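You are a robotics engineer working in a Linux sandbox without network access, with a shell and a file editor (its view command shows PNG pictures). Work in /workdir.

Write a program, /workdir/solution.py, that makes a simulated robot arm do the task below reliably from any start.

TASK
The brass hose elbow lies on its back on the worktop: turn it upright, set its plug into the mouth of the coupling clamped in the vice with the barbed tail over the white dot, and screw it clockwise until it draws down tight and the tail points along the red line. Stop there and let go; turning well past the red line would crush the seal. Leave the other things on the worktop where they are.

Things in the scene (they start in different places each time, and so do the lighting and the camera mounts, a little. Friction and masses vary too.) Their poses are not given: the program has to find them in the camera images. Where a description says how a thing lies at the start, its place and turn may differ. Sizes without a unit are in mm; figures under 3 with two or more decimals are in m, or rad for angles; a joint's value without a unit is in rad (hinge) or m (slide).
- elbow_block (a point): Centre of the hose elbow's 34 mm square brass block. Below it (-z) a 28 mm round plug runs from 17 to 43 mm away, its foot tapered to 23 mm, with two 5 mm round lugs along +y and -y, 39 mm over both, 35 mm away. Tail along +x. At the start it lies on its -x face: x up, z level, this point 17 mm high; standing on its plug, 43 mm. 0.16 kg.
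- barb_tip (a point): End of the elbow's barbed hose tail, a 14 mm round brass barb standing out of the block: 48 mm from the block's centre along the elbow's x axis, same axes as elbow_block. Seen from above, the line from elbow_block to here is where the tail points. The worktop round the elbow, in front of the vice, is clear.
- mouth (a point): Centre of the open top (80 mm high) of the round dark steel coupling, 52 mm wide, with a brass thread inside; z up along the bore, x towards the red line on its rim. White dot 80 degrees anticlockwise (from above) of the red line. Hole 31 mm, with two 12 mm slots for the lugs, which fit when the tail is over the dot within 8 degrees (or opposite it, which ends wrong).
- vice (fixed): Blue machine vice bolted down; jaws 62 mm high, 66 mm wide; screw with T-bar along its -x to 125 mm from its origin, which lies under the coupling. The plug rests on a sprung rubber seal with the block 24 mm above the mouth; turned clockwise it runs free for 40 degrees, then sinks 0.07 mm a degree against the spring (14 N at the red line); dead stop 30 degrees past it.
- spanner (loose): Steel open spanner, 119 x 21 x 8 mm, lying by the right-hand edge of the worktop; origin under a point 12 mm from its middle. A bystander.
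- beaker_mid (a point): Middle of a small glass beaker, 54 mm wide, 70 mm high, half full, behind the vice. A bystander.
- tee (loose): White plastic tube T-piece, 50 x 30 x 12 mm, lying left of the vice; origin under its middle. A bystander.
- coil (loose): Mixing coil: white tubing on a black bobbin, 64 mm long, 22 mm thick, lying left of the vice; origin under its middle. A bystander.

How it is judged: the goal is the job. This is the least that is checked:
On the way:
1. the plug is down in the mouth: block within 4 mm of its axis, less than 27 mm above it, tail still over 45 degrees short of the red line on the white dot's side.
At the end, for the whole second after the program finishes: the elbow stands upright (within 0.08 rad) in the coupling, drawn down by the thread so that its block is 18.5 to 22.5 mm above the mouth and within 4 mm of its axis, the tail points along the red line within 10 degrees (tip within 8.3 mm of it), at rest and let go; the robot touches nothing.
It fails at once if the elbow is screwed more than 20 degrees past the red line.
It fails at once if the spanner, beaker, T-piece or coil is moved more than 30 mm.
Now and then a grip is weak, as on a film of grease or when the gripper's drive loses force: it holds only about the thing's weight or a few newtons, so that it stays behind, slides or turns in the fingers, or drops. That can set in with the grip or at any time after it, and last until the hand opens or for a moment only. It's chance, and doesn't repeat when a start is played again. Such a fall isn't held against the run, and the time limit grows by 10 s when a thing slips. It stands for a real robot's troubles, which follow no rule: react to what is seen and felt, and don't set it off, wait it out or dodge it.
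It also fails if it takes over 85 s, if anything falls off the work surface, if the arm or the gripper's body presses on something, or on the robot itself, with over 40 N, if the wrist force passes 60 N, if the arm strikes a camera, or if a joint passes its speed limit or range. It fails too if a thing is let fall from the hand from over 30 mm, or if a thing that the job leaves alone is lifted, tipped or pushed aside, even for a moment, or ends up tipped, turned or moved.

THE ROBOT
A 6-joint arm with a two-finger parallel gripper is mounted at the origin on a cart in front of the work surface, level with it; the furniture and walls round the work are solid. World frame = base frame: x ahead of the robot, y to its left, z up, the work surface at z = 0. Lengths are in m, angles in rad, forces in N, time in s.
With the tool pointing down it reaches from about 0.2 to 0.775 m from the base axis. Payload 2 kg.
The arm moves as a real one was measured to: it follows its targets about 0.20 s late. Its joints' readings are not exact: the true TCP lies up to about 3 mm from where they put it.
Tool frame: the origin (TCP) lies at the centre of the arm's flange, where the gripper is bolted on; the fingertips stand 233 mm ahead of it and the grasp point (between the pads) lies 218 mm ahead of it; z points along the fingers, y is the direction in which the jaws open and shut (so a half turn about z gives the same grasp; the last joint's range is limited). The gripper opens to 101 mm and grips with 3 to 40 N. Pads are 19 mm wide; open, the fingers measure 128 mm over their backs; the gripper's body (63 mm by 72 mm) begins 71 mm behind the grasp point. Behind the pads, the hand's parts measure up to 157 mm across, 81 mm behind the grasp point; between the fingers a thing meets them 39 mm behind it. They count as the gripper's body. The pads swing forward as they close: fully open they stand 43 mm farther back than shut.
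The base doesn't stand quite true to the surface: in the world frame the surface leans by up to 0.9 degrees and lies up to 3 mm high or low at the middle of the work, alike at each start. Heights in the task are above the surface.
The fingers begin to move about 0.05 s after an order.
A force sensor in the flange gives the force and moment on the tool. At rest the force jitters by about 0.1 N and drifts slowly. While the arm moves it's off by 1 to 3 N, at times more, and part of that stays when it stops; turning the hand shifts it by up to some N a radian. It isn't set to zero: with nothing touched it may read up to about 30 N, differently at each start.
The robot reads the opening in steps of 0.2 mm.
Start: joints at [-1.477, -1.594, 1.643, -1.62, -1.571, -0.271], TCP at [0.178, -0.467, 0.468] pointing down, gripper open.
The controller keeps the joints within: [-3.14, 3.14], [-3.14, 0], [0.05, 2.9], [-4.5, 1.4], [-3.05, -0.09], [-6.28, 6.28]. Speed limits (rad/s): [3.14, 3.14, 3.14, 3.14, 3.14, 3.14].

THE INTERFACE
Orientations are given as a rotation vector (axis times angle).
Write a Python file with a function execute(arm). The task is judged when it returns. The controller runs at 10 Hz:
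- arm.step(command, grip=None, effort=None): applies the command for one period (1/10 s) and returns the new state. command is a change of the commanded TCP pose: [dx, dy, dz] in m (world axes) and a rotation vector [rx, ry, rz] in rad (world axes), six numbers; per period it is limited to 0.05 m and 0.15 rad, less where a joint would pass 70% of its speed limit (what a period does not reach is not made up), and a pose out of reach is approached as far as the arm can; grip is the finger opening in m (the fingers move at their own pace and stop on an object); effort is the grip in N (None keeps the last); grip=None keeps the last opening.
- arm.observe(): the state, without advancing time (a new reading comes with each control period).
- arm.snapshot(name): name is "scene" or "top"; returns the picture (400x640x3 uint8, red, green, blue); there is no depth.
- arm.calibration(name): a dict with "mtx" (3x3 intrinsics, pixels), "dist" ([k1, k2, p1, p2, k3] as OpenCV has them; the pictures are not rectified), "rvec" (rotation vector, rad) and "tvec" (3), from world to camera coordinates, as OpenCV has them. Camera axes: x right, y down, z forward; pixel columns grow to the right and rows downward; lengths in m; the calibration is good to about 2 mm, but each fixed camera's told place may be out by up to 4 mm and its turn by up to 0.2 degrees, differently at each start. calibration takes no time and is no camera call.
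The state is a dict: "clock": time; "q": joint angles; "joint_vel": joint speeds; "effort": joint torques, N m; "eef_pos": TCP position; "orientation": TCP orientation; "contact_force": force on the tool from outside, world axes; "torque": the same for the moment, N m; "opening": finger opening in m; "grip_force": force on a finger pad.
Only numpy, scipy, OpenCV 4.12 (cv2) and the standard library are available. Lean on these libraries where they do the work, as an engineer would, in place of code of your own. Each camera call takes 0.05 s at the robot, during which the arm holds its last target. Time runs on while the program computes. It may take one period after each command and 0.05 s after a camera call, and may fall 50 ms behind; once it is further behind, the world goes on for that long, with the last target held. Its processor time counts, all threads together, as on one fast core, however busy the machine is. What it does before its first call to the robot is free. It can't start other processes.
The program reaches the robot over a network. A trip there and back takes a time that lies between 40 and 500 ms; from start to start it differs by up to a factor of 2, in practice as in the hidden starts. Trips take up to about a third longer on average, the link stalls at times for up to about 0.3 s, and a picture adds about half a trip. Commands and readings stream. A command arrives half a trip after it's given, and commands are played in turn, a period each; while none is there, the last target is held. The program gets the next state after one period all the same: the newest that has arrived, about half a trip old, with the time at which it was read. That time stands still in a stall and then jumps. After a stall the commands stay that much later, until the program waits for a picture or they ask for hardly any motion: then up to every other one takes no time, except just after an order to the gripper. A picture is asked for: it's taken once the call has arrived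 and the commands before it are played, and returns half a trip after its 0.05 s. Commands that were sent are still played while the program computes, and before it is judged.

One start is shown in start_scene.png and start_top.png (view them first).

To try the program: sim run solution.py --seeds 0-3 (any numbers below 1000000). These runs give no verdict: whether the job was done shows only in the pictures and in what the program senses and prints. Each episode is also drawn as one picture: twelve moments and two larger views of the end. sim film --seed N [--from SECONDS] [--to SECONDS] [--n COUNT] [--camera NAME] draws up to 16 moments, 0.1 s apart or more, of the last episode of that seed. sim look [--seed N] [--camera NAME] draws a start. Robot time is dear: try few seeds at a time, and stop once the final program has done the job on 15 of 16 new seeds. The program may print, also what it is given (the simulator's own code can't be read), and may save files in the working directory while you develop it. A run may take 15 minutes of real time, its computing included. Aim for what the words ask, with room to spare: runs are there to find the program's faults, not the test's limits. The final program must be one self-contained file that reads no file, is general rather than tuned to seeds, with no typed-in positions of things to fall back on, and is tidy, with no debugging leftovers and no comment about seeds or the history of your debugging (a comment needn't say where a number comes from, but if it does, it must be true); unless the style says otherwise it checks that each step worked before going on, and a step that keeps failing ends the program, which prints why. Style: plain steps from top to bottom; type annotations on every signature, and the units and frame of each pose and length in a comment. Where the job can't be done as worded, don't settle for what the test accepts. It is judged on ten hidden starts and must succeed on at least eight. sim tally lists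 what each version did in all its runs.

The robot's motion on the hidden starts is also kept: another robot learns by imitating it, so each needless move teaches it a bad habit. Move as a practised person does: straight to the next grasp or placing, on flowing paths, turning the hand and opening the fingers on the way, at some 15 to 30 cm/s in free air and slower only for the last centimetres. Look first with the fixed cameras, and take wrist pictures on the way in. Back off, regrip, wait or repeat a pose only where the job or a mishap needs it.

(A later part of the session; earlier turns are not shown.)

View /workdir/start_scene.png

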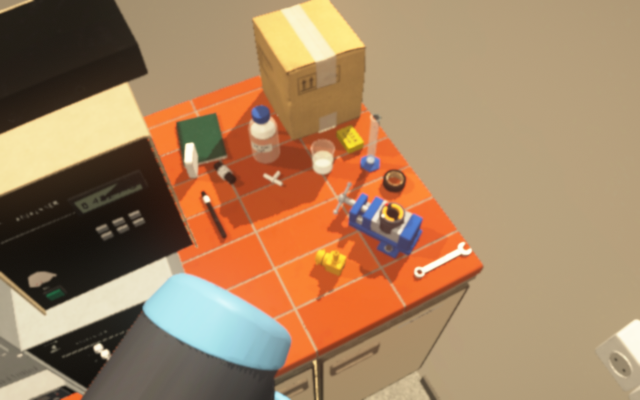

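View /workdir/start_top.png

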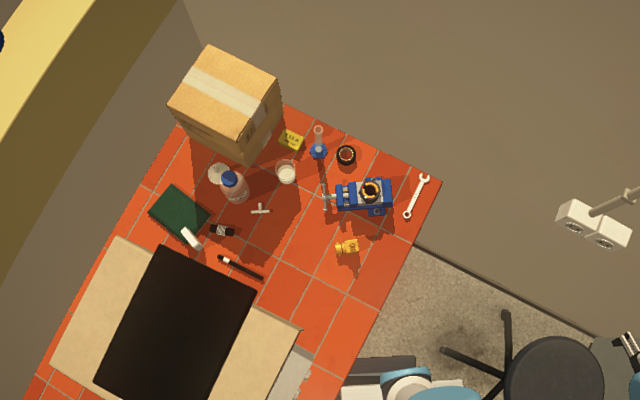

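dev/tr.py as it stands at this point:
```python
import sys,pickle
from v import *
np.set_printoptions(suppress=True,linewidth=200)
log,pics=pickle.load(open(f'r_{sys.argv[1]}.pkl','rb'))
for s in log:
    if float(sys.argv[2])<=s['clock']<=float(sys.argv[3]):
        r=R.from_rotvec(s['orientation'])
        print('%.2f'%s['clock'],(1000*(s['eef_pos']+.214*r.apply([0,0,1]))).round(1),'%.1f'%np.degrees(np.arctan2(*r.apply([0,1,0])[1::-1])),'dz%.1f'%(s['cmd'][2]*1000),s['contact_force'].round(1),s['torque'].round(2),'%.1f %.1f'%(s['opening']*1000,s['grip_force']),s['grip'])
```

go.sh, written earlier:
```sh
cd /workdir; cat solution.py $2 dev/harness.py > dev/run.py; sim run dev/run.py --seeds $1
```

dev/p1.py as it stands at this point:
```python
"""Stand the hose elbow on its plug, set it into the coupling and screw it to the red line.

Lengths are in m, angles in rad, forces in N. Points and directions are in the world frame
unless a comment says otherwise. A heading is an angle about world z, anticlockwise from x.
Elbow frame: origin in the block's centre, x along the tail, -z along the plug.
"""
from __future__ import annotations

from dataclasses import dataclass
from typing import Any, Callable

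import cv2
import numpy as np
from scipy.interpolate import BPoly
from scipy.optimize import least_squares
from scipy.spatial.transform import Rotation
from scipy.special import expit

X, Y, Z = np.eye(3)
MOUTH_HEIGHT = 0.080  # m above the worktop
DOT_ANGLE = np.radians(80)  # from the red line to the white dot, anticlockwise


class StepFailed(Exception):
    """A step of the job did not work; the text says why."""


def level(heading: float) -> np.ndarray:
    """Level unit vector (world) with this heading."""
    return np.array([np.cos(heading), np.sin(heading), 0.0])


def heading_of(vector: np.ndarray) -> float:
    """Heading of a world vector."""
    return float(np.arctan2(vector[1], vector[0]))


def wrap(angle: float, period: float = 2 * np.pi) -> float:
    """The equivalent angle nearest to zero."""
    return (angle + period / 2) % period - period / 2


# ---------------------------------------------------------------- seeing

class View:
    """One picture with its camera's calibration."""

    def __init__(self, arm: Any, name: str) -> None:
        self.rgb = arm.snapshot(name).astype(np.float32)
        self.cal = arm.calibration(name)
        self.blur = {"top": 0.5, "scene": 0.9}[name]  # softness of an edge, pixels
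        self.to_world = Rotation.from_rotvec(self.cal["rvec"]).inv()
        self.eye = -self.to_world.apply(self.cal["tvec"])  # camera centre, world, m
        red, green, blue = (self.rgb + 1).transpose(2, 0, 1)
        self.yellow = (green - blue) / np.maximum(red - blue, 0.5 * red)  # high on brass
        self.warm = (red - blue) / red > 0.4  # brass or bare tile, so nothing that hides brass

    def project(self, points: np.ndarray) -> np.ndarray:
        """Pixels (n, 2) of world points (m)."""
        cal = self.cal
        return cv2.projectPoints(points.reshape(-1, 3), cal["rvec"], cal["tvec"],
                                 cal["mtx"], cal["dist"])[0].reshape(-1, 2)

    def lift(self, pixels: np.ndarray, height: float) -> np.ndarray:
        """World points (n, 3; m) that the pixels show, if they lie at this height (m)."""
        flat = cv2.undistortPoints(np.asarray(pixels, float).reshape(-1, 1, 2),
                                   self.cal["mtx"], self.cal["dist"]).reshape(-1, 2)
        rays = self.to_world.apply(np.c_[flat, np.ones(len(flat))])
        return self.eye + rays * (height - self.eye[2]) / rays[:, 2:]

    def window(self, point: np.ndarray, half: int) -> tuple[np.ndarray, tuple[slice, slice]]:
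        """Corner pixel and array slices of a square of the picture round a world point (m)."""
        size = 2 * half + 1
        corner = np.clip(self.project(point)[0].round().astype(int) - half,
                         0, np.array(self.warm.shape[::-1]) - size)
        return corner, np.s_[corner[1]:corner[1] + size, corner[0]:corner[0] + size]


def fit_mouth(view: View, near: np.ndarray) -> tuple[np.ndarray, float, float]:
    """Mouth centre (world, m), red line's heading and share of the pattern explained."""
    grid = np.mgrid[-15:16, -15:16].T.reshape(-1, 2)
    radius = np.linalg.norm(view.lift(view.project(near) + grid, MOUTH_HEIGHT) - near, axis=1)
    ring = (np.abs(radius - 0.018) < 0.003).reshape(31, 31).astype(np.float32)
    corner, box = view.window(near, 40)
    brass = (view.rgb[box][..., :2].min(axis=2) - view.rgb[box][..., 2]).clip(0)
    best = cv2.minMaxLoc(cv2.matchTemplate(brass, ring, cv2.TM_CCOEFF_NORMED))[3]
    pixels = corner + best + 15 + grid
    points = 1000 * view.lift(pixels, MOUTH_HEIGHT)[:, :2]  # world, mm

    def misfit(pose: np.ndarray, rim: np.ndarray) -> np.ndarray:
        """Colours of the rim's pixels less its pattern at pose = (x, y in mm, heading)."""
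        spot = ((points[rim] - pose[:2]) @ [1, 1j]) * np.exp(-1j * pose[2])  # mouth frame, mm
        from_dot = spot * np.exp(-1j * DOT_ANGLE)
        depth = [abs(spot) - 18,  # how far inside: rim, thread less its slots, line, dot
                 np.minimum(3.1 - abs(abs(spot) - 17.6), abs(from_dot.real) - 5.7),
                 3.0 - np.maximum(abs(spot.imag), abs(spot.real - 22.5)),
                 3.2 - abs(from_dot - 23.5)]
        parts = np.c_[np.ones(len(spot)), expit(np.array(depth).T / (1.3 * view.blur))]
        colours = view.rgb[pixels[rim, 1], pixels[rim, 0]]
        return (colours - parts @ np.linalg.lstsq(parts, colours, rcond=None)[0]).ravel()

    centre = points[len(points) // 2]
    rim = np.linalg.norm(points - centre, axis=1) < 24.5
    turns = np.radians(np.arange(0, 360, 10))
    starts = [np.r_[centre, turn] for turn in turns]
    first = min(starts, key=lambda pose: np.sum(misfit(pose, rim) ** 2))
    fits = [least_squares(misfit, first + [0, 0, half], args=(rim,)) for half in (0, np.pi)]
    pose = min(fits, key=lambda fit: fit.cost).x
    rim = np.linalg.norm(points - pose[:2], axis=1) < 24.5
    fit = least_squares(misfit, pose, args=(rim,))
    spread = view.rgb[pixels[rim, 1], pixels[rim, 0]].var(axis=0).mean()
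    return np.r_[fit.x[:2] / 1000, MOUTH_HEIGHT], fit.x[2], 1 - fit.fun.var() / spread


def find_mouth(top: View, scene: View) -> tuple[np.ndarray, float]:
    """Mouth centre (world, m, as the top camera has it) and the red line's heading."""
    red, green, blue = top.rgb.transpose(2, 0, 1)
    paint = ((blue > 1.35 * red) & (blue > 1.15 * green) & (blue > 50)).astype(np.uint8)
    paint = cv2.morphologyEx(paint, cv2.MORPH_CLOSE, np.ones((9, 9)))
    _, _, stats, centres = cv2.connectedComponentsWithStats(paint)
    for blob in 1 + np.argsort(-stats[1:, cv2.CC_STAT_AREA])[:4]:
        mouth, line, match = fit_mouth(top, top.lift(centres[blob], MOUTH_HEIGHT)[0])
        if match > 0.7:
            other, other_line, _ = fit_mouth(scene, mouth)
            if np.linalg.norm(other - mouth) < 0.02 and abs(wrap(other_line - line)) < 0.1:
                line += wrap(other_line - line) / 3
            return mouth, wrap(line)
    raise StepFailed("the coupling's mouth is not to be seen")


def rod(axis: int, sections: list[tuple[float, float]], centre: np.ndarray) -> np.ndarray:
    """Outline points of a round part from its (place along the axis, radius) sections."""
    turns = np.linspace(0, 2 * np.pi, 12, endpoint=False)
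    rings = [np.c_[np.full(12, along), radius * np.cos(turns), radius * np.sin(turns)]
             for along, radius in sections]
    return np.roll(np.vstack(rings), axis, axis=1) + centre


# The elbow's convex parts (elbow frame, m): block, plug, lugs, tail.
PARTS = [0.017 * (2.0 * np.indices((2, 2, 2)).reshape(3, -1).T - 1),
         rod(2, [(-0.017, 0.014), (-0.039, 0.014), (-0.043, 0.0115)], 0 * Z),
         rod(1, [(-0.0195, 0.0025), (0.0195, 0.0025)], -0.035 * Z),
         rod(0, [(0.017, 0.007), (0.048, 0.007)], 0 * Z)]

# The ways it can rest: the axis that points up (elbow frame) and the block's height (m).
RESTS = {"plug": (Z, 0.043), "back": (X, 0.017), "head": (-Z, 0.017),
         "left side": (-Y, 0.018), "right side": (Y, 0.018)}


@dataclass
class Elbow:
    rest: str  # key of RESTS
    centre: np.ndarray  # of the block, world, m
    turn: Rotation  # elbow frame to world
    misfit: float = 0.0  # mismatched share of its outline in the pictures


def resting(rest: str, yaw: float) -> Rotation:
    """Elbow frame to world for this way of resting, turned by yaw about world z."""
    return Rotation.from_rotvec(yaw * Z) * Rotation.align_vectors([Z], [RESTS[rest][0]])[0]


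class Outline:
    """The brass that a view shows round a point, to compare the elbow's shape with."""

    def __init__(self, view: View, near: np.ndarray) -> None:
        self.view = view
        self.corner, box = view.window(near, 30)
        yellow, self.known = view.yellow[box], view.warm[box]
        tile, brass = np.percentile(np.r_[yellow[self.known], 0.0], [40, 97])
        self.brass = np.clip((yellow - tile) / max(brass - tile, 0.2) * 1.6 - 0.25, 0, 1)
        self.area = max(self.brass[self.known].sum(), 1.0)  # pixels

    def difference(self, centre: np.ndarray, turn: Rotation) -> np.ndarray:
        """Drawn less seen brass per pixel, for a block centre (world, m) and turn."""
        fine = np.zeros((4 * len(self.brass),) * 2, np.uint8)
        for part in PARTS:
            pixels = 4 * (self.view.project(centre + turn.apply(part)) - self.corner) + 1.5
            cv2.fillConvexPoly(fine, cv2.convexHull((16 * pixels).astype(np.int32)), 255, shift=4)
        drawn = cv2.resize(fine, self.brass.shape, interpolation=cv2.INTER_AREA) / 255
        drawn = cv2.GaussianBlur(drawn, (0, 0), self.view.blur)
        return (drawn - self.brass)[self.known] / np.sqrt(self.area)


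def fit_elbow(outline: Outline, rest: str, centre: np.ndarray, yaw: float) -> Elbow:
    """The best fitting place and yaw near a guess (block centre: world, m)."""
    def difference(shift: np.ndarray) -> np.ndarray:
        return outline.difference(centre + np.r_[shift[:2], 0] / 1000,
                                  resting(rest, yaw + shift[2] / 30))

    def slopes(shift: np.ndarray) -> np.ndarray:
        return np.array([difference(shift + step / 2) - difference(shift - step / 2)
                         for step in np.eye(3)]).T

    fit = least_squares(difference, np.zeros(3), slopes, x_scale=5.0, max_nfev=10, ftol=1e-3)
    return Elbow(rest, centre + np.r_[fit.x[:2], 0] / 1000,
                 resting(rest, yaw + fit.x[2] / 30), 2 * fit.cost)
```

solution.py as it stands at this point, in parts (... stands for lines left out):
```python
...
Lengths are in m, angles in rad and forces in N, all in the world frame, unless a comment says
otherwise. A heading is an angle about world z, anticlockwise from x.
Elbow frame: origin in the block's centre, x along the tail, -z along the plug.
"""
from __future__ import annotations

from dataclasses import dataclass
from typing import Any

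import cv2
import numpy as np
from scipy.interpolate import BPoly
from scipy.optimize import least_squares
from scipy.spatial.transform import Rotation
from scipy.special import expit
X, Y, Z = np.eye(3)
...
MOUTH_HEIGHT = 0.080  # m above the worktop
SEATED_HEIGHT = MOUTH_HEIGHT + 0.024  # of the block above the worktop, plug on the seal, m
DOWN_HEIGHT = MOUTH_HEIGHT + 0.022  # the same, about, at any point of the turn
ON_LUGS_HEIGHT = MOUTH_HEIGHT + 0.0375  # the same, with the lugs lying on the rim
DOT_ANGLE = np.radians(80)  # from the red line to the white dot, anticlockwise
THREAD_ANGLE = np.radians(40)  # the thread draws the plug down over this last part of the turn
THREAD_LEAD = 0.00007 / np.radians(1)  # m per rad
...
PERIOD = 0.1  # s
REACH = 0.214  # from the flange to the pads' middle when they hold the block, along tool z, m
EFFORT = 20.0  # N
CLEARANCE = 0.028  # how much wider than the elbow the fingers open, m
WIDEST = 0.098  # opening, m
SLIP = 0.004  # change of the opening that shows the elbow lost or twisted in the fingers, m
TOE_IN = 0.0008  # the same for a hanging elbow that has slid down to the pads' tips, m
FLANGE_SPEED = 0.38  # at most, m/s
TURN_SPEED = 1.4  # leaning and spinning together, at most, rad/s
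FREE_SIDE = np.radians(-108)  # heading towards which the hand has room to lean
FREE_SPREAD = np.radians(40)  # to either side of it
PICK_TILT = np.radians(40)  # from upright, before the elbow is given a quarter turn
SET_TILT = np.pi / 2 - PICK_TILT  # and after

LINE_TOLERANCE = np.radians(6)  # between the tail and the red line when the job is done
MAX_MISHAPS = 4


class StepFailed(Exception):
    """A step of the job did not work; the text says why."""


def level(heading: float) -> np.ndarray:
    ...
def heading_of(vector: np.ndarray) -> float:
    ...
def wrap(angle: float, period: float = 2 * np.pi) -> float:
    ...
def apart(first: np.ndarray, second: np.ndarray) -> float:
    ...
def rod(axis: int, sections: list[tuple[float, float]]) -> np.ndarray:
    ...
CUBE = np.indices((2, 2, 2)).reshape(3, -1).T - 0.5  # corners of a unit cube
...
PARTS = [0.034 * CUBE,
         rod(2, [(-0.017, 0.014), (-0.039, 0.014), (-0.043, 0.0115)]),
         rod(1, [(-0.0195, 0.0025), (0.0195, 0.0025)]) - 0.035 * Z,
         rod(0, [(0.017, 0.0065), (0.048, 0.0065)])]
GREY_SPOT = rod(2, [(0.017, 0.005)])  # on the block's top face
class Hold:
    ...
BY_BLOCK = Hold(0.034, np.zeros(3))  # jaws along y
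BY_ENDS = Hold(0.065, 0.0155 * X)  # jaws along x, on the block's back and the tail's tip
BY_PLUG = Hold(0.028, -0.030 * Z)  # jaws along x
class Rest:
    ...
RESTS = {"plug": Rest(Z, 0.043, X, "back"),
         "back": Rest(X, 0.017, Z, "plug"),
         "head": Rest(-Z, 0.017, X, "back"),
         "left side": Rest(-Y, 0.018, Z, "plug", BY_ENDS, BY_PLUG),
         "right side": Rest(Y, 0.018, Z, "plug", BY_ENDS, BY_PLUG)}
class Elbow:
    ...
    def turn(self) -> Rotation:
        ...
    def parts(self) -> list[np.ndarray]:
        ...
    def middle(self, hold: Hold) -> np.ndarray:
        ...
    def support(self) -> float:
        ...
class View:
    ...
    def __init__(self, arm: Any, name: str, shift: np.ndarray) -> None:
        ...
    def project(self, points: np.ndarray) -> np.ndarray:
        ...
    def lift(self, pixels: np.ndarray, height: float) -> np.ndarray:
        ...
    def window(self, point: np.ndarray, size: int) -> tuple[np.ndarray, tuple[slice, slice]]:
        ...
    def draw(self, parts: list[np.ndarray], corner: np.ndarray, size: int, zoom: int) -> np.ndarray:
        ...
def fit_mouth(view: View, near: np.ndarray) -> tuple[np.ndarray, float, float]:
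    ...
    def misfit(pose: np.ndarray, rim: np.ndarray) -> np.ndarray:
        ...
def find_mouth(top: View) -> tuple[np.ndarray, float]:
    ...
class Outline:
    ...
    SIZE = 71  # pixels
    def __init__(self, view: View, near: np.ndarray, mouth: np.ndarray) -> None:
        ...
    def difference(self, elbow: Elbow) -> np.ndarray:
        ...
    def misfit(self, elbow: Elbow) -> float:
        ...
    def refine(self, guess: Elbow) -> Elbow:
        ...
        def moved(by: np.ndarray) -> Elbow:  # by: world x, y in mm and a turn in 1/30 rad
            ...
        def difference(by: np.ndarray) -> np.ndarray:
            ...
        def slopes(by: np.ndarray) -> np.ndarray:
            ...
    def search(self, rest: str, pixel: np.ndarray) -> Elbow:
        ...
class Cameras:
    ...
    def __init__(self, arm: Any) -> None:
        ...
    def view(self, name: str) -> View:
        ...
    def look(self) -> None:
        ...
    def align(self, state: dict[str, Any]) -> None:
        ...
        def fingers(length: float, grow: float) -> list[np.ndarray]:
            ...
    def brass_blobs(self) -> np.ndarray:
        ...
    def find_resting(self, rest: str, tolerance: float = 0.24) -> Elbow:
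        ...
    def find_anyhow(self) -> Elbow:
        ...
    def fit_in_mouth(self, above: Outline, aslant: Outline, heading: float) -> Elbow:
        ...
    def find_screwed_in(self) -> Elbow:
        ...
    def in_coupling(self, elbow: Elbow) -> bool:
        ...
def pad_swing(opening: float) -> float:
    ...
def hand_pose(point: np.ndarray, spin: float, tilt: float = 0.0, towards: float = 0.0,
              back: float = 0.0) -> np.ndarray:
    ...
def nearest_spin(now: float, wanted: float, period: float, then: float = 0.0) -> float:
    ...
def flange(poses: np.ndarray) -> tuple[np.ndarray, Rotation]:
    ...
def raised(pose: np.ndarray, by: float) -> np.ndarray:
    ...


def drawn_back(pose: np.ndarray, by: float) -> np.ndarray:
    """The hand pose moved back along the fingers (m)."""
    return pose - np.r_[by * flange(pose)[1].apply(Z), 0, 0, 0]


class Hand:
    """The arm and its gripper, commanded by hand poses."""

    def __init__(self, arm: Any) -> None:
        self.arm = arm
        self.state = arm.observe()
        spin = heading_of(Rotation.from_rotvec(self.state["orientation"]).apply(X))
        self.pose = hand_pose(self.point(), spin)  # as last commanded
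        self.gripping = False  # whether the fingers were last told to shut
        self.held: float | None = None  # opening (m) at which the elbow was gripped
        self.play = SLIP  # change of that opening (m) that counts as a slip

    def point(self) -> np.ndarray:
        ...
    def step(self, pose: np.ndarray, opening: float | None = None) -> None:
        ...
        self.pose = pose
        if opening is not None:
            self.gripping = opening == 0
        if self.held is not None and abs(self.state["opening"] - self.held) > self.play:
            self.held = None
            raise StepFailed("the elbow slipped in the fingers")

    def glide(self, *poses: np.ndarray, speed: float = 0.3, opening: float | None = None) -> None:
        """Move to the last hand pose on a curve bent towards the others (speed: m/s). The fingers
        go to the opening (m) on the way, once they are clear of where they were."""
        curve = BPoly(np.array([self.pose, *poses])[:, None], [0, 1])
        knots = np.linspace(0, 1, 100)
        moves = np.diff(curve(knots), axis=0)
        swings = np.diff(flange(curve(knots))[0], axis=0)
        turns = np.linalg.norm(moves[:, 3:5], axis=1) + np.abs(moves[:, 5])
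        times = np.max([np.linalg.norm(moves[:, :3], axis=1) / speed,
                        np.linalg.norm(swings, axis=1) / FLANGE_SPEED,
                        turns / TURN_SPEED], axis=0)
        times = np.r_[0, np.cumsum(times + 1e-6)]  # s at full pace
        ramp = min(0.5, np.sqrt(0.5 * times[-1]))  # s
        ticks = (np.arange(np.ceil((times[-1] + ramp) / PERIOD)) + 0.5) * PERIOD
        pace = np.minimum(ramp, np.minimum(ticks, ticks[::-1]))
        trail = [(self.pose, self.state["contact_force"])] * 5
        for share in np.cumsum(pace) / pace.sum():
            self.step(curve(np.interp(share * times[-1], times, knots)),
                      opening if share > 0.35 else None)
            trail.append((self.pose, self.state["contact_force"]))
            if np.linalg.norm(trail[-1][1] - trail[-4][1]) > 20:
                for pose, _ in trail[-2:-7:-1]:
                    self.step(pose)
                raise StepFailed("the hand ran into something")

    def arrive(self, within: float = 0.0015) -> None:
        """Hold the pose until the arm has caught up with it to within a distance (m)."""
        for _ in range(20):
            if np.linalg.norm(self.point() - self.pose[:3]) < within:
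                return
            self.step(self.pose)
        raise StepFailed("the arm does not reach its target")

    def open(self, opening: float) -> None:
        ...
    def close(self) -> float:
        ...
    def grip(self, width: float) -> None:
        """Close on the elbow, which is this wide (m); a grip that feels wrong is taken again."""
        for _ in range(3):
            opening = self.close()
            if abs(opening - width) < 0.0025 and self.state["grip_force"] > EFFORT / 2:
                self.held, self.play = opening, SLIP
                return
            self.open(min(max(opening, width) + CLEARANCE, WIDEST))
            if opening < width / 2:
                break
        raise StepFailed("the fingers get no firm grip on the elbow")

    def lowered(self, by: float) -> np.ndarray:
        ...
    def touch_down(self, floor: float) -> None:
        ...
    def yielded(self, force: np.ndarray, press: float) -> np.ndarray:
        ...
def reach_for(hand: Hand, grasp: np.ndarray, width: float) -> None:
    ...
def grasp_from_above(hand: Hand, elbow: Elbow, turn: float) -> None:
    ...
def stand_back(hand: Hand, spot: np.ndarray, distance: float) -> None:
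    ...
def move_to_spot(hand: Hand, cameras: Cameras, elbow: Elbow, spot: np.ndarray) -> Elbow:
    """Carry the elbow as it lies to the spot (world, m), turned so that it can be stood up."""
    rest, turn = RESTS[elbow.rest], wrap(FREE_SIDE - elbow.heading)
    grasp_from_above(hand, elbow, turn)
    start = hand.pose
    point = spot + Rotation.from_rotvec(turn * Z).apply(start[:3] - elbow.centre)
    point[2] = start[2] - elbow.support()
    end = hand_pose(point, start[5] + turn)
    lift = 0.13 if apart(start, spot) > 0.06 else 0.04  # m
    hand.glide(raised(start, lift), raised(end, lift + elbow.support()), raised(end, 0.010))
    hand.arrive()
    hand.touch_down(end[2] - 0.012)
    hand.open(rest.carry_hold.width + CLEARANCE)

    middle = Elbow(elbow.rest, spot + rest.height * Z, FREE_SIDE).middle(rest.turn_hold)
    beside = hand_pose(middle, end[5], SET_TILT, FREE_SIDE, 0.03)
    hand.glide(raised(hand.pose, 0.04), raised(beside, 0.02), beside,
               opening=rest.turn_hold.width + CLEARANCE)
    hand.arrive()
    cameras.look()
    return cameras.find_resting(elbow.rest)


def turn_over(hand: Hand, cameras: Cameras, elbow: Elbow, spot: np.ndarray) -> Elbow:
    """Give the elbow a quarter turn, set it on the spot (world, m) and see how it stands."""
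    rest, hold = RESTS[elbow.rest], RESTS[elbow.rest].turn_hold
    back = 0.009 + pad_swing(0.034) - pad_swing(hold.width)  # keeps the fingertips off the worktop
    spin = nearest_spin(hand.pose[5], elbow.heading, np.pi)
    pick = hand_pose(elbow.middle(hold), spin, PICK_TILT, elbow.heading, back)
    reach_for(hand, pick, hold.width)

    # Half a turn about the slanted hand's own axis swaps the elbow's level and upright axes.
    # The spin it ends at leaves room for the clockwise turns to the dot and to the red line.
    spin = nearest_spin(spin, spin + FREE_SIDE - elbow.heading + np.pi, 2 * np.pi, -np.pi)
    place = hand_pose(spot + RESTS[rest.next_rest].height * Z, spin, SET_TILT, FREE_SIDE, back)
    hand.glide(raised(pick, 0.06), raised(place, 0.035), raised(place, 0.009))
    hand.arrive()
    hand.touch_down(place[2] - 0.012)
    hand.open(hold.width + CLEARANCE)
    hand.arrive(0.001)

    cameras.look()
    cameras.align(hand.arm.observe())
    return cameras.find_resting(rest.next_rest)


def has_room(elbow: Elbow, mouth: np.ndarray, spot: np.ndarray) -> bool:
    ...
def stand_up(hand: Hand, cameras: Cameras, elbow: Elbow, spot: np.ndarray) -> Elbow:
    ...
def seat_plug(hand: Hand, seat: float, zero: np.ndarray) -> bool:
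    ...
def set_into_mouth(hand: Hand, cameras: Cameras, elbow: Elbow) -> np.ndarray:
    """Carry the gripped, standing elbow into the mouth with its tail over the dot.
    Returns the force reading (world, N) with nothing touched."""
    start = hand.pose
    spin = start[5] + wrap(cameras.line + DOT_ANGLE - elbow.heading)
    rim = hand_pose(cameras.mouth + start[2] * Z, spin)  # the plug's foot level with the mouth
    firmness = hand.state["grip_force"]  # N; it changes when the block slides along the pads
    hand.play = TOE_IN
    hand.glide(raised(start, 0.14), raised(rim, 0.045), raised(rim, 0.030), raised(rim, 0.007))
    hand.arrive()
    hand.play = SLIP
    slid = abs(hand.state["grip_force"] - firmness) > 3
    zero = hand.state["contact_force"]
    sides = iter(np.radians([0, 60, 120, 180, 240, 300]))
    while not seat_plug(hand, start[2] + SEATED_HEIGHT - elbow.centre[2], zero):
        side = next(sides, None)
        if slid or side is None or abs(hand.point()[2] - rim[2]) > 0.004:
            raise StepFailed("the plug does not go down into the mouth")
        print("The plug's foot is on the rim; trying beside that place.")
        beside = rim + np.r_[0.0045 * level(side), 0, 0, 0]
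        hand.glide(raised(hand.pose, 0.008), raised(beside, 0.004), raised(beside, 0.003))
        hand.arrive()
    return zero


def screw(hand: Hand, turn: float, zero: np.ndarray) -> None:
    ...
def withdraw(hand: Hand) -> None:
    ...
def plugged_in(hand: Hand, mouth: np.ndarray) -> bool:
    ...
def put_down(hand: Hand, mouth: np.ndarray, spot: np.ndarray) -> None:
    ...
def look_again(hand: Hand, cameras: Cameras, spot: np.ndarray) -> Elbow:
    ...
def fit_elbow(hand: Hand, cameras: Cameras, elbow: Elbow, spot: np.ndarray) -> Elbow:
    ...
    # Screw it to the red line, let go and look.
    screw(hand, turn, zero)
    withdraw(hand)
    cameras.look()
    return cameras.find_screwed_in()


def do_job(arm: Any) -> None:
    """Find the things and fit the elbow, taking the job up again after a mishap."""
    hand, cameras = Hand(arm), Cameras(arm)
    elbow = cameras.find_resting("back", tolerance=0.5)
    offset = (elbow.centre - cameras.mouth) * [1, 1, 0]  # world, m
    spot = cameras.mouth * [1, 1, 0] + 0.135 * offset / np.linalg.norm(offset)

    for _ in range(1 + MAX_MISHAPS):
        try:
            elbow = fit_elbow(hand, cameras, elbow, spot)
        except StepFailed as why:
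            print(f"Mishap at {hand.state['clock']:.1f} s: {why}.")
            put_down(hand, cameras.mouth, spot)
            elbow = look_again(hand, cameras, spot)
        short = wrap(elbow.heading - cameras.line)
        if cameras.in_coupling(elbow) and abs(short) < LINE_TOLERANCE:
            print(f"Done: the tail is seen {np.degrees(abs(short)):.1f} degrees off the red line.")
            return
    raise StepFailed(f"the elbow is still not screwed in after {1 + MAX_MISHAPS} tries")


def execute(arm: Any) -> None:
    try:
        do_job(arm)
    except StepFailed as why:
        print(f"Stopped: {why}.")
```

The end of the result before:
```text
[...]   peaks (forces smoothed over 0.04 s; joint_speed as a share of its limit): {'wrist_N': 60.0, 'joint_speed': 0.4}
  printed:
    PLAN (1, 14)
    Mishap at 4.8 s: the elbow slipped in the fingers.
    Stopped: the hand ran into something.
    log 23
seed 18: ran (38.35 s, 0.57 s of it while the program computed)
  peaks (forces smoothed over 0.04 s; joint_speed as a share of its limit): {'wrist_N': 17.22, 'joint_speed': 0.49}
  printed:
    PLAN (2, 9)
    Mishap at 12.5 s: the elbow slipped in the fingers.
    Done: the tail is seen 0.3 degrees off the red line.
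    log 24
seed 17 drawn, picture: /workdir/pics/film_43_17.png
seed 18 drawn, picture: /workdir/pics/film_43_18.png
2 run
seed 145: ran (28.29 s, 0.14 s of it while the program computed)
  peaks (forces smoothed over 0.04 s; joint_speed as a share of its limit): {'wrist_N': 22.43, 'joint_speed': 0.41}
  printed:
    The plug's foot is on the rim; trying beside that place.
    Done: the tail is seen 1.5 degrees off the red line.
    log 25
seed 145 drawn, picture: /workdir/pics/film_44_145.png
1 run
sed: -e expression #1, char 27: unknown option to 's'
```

```bash
cd /workdir/dev; python3 tr.py 23 3.4 7; python3 tr.py 25 23.3 26.5 | awk 'NR%2==0'; cd ..; sim film --seed 17 --from 4.2 --to 6.6 --n 12 --camera top
```

```text
3.42 [432.7  61.9  29.2] 179.6 dz0.0 [15.4  2.1 -3.1] [-1.18  0.47  0.19] 61.9 0.0 None
3.52 [432.8  62.6  25.9] 179.6 dz0.0 [15.6  2.1 -3.5] [-1.14  0.47  0.22] 61.9 0.0 None
3.62 [432.8  63.   24.6] 179.6 dz0.0 [15.7  1.7 -2.8] [-1.13  0.46  0.21] 61.9 0.0 0.0
3.73 [432.8  63.1  24.2] 179.6 dz0.0 [15.3  1.8 -3.4] [-1.14  0.44  0.2 ] 55.9 0.0 0.0
3.83 [432.8  63.1  24. ] 179.6 dz0.0 [15.4  1.6 -3.2] [-1.13  0.45  0.2 ] 43.2 0.0 0.0
3.92 [433.   63.1  24.1] 179.6 dz0.0 [14.8  1.1  1.1] [-0.48  0.57  0.34] 33.6 19.2 0.0
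4.03 [433.   63.1  24.1] 179.6 dz0.0 [14.7  1.1  1.3] [-0.35  0.58  0.35] 33.6 19.1 0.0
4.12 [432.9  63.1  24. ] 179.6 dz2.9 [15.8  1.7 -2.6] [-1.02  0.3   0.11] 33.9 5.2 None
4.22 [432.8  63.1  24.1] 179.6 dz7.7 [15.2  1.9 -3.4] [-1.22  0.37  0.15] 33.9 3.9 None
4.33 [432.9  63.1  25.9] 179.8 dz6.5 [15.6  2.4 -4.4] [-1.25  0.49  0.25] 33.9 3.7 None
4.42 [433.3  63.1  30.5] -179.4 dz5.4 [14.6  1.7 -3.5] [-1.2   0.5   0.26] 33.9 3.2 None
4.53 [434.4  63.   36.6] -177.7 dz4.6 [14.4  2.6 -4.5] [-1.2   0.48  0.25] 33.9 3.7 None
4.62 [436.1  62.8  42.7] -174.8 dz3.6 [15.1  2.8 -3.1] [-1.14  0.44  0.27] 33.9 4.3 None
4.72 [438.4  62.6  48.4] -171.0 dz2.6 [15.2  2.5 -4. ] [-1.15  0.72  0.57] 32.0 1.0 None
4.83 [441.2  62.3  53.5] -166.3 dz1.9 [14.8  2.   1.5] [ 0.43 -0.15  0.04] 19.3 3.4 None
4.92 [444.   62.   57.7] -161.0 dz0.0 [15.2  2.9 -5.6] [-1.45  0.29  0.35] 10.6 24.8 0.0
5.03 [446.8  61.7  60.9] -155.7 dz0.0 [14.8  2.5 -5.8] [-1.41  0.22  0.33] 10.6 24.8 0.0
5.12 [448.3  61.5  62.6] -152.7 dz-1.0 [13.3  1.  -5.6] [-1.41  0.23  0.38] 10.6 24.8 None
5.22 [448.9  61.5  63.2] -151.3 dz-1.0 [13.4  1.9 -5. ] [-1.4   0.22  0.39] 10.6 24.8 None
5.33 [449.2  61.4  63. ] -150.8 dz-1.0 [13.5  2.1 -5.8] [-1.39  0.2   0.4 ] 10.6 24.8 None
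5.42 [449.3  61.4  62.3] -150.6 dz-0.6 [13.6  2.3 -5.2] [-1.41  0.23  0.4 ] 10.6 24.8 None
5.53 [449.3  61.5  61.4] -150.5 dz-0.7 [13.7  1.8 -5.3] [-1.42  0.22  0.41] 10.6 24.8 0.05
5.62 [449.3  61.5  60.7] -150.5 dz-0.9 [13.2  1.6 -4.4] [-1.2   0.11  0.3 ] 16.7 0.5 0.05
5.72 [449.4  61.5  60. ] -150.5 dz-0.7 [13.5  2.2 -3.6] [-1.09  0.17  0.35] 29.4 0.1 0.05
5.83 [449.4  61.5  59.2] -150.5 dz-0.7 [13.   2.4 -3.5] [-1.08  0.22  0.4 ] 42.1 0.0 0.0
5.92 [449.4  61.5  58.5] -150.5 dz-0.8 [13.7  2.3 -3.6] [-1.1   0.22  0.39] 42.6 0.0 None
6.03 [450.3  61.6  58.4] -150.5 dz-0.8 [18.4  4.4 10.2] [ 1.96 -1.03 -0.39] 30.3 4.3 None
6.12 [451.4  61.8  58.9] -150.6 dz4.7 [14.9  3.2 33.2] [ 6.98 -1.08 -0.04] 25.2 15.0 None
6.22 [451.4  61.8  58.8] -150.6 dz-4.7 [14.6  3.4 32.9] [ 6.96 -0.93  0.05] 25.2 15.6 None
6.33 [452.1  61.9  60.3] -150.6 dz0.0 [22.7  7.  33. ] [ 7.69 -2.7  -1.32] 19.5 16.5 None
6.42 [452.3  61.9  59.9] -150.6 dz0.0 [18.9  4.4 44.8] [ 9.95 -2.26 -0.64] 19.5 18.8 None
6.53 [452.5  61.9  59.3] -150.6 dz0.0 [17.5  3.4 50.1] [10.88 -1.97 -0.44] 19.5 21.8 None
6.62 [452.6  61.9  59.2] -150.6 dz0.0 [15.   2.8 55.8] [11.85 -1.46  0.09] 19.5 23.1 None
23.49 [580.4  55.9 106. ] -111.8 dz0.0 [ -1.3 -23.3 -10.3] [-0.14  0.28 -0.25] 33.9 3.6 0.0
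23.69 [580.5  55.8 106. ] -122.6 dz-0.4 [ -1.4 -21.9 -11.7] [-0.12  0.28 -0.31] 33.9 3.6 0.0
23.89 [580.5  55.8 105.7] -133.8 dz-0.3 [ -0.6 -21.5  -9.6] [-0.1   0.42 -0.33] 33.9 3.8 0.0
24.09 [580.6  55.9 105.2] -144.6 dz-0.2 [ -1.2 -21.3  -6.7] [ 0.07  0.49 -0.34] 33.9 4.0 0.0
24.29 [580.7  55.8 104.7] -154.1 dz-0.0 [  1.  -22.4  -7.9] [ 0.01  0.33 -0.34] 33.9 3.8 0.0
24.49 [580.7  55.8 104.5] -161.5 dz0.0 [  0.7 -22.2  -8.9] [-0.17  0.24 -0.3 ] 33.9 3.8 0.0
24.69 [580.7  55.6 104.3] -166.3 dz0.0 [  1.2 -24.3 -11.1] [-0.47  0.01 -0.28] 33.9 4.1 0.0
24.89 [580.6  55.6 104.3] -168.3 dz0.0 [  1.8 -24.2 -11.4] [-0.47  0.01 -0.29] 33.9 4.1 0.0
25.09 [580.5  55.6 104.2] -168.6 dz0.0 [  1.7 -21.9 -13.5] [ 0.3   0.21 -0.4 ] 35.7 0.0 0.05
25.29 [580.5  55.8 104.1] -168.7 dz0.0 [  1.  -22.2 -13.5] [ 0.24  0.26 -0.4 ] 49.9 0.0 0.05
25.49 [580.4  55.8 104.1] -168.7 dz8.3 [  0.9 -22.2 -13.9] [ 0.24  0.25 -0.4 ] 49.9 0.0 None
25.69 [580.3  55.8 108.9] -168.7 dz18.5 [  0.1 -21.5 -14.8] [ 0.24  0.24 -0.37] 49.9 0.0 None
25.89 [579.8  53.4 130.3] -168.7 dz7.0 [  2.8 -19.3 -15.4] [ 0.37  0.22 -0.38] 49.9 0.0 None
26.09 [572.4  28.9 158.6] -168.6 dz0.9 [  0.5 -20.5 -13.5] [ 0.32  0.23 -0.38] 49.9 0.0 None
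26.29 [558.9 -12.9 170.8] -168.7 dz0.1 [  0.6 -21.8 -13.8] [ 0.17  0.27 -0.39] 49.9 0.0 None
26.49 [548.6 -43.5 173.6] -168.7 dz0.0 [  0.1 -23.1 -12.4] [ 0.14  0.27 -0.39] 49.9 0.0 None
picture: /workdir/pics/part_1_17.png
```

```bash
cd /workdir; python3 - <<'E'
import re
s=open('dev/solution_dbg.py').read()
def rep(a,b):
    global s
    assert s.count(a)==1,a
    s=s.replace(a,b)
def between(a,b,new):
    global s
    i=s.index(a);j=s.index(b,i) if b else len(s);s=s[:i]+new+s[j:]
between('    def glide(','    def arrive','''    def glide(self, *poses: np.ndarray, speed: float = 0.3, opening: float | None = None,
              stop: Callable[[], bool] = lambda: False) -> bool:
        """Move to the last hand pose on a curve bent towards the others (speed: m/s); False if
        stopped early. The fingers go to the opening (m) once clear of where they were."""
        trail = [(self.pose, self.state["contact_force"])] * 5
        for share, pose in timed_curve([self.pose, *poses], speed):
            self.step(pose, opening if share > 0.35 else None)
            if stop():
                return False
            trail.append((pose, self.state["contact_force"]))
            moved, push = (pose - trail[-4][0])[:3], trail[-1][1] - trail[-4][1]
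            strength = np.linalg.norm(push)  # N
            if strength > 20 and push @ moved < 0.5 * strength * np.linalg.norm(moved):
                for earlier, _ in trail[-2:-7:-1]:
                    self.step(earlier)
                raise StepFailed("the hand ran into something")
        return True

    def carry(self, *poses: np.ndarray, play: float = SLIP) -> None:
        """Glide with the elbow just gripped, and grip again if the grip fades as it lifts off.
        play: the change of opening (m) that counts as a slip on the way."""
        grasp, width = self.pose, self.held

        def fades() -> bool:
            return (self.state["grip_force"] < 0.78 * self.firmness
                    and np.linalg.norm(self.pose[:3] - grasp[:3]) < 0.015
                    and abs(self.pose[5] - grasp[5]) < 0.1)

        for _ in range(3):
            self.play = play
            if self.glide(*poses, stop=fades):
                self.arrive()
                self.play = SLIP
                return
            print("The grip fades; taking it again.")
            self.held = None
            self.step(grasp, width + CLEARANCE / 2)
            self.open(width + CLEARANCE / 2)
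            self.grip(width)
        raise StepFailed("the grip keeps fading")

''')
rep('''class Hand:''','''def timed_curve(poses: list[np.ndarray], speed: float) -> list[tuple[float, np.ndarray]]:
    """Share of the way and hand pose for each period along the Bezier curve of these hand
    poses, speeding up and slowing down evenly (speed: at most, m/s)."""
    curve = BPoly(np.array(poses)[:, None], [0, 1])
    knots = np.linspace(0, 1, 100)
    moves = np.diff(curve(knots), axis=0)
    swings = np.diff(flange(curve(knots))[0], axis=0)
    turns = np.linalg.norm(moves[:, 3:5], axis=1) + np.abs(moves[:, 5])
    times = np.max([np.linalg.norm(moves[:, :3], axis=1) / speed,
                    np.linalg.norm(swings, axis=1) / FLANGE_SPEED, turns / TURN_SPEED], axis=0)
    times = np.r_[0, np.cumsum(times + 1e-6)]  # s at full pace
    ramp = min(0.5, np.sqrt(0.5 * times[-1]))  # s
    ticks = (np.arange(np.ceil((times[-1] + ramp) / PERIOD)) + 0.5) * PERIOD
    pace = np.minimum(ramp, np.minimum(ticks, ticks[::-1]))
    shares = np.cumsum(pace) / pace.sum()
    return list(zip(shares, curve(np.interp(shares * times[-1], times, knots))))


class Hand:''')
rep('from typing import Any','from typing import Any, Callable')
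rep('''        self.play = SLIP  #''','''        self.firmness = 0.0  # force on a pad at that grip, N
        self.play = SLIP  #''')
rep('change of that opening (m) that counts','change of the opening (m) that counts')
rep('self.held, self.play = opening, SLIP','self.held, self.firmness, self.play = opening, self.state["grip_force"], SLIP')
rep('''    hand.glide(raised(start, lift), raised(end, lift + elbow.support()), raised(end, 0.010))
    hand.arrive()
''','''    hand.carry(raised(start, lift), raised(end, lift + elbow.support()), raised(end, 0.010))
''')
rep('''    hand.glide(raised(pick, 0.06), raised(place, 0.035), raised(place, 0.009))
    hand.arrive()
''','''    hand.carry(raised(pick, 0.06), raised(place, 0.035), raised(place, 0.009))
''')
between('    firmness = hand.state','    zero = hand.state["contact_force"]\n    sides','''    hand.carry(raised(start, 0.14), raised(rim, 0.045), raised(rim, 0.030), raised(rim, 0.007),
               play=TOE_IN)
    slid = abs(hand.state["grip_force"] - hand.firmness) > 3  # the block has moved along the pads
''')
between('    for _ in range(1 + MAX_MISHAPS)','def execute','''    for _ in range(MAX_TRIES):
        try:
            if elbow is None:
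                put_down(hand, cameras.mouth, spot)
                elbow = look_again(hand, cameras, spot)
            if not is_fitted(cameras, elbow):
                elbow = fit_elbow(hand, cameras, elbow, spot)
            if is_fitted(cameras, elbow):
                off = np.degrees(wrap(elbow.heading - cameras.line))
                print(f"Done: the tail is seen {off:+.1f} degrees from the red line.")
                return
        except StepFailed as why:
            print(f"Mishap at {hand.state['clock']:.1f} s: {why}.")
            elbow = None
    raise StepFailed(f"the elbow is still not screwed in after {MAX_TRIES} tries")


''')
rep('MAX_MISHAPS = 4','MAX_TRIES = 5')
rep('''def do_job(''','''def is_fitted(cameras: Cameras, elbow: Elbow) -> bool:
    """Whether the elbow is down in the coupling with its tail along the red line."""
    return cameras.in_coupling(elbow) and abs(wrap(elbow.heading - cameras.line)) < LINE_TOLERANCE


def do_job(''')
open('dev/solution_dbg.py','w').write(s)
s=re.sub(r'\n *print\("[A-Z]+", [^\n]*','',s)
open('solution.py','w').write(s)
E
awk 'length>100' solution.py; grep -n 'print(' solution.py; cat dev/go.sh; cd dev; cat > tq.py <<'E'

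_W={'n':0}
def tamper(log,c,grip,effort):
    # lower the drive force just after each first grip, until the hand opens
    if grip is not None and grip>0: _W['on']=False
    if log and log[-1]['grip']==0 and grip is None:
        _W['n']+=1;_W['on']=_W['n']%2==1
    return (c,0.,3.) if _W.get('on') else (c,grip,effort)
E
sh go.sh 17 dev/tq.py
```

```text
550:            print("The grip fades; taking it again.")
752:        print("The plug's foot is on the rim; trying beside that place.")
865:                print(f"Done: the tail is seen {off:+.1f} degrees from the red line.")
868:            print(f"Mishap at {hand.state['clock']:.1f} s: {why}.")
877:        print(f"Stopped: {why}.")
cd /workdir; cat solution.py $2 dev/harness.py > dev/run.py; sim run dev/run.py --seeds $1
seed 17: ran (25.5 s, 0.17 s of it while the program computed)
  peaks (forces smoothed over 0.04 s; joint_speed as a share of its limit): {'wrist_N': 21.24, 'joint_speed': 0.42}
  printed:
    The grip fades; taking it again.
    The grip fades; taking it again.
    Done: the tail is seen +1.2 degrees from the red line.
    log 26
seed 17 drawn, picture: /workdir/pics/film_45_17.png
1 run
```

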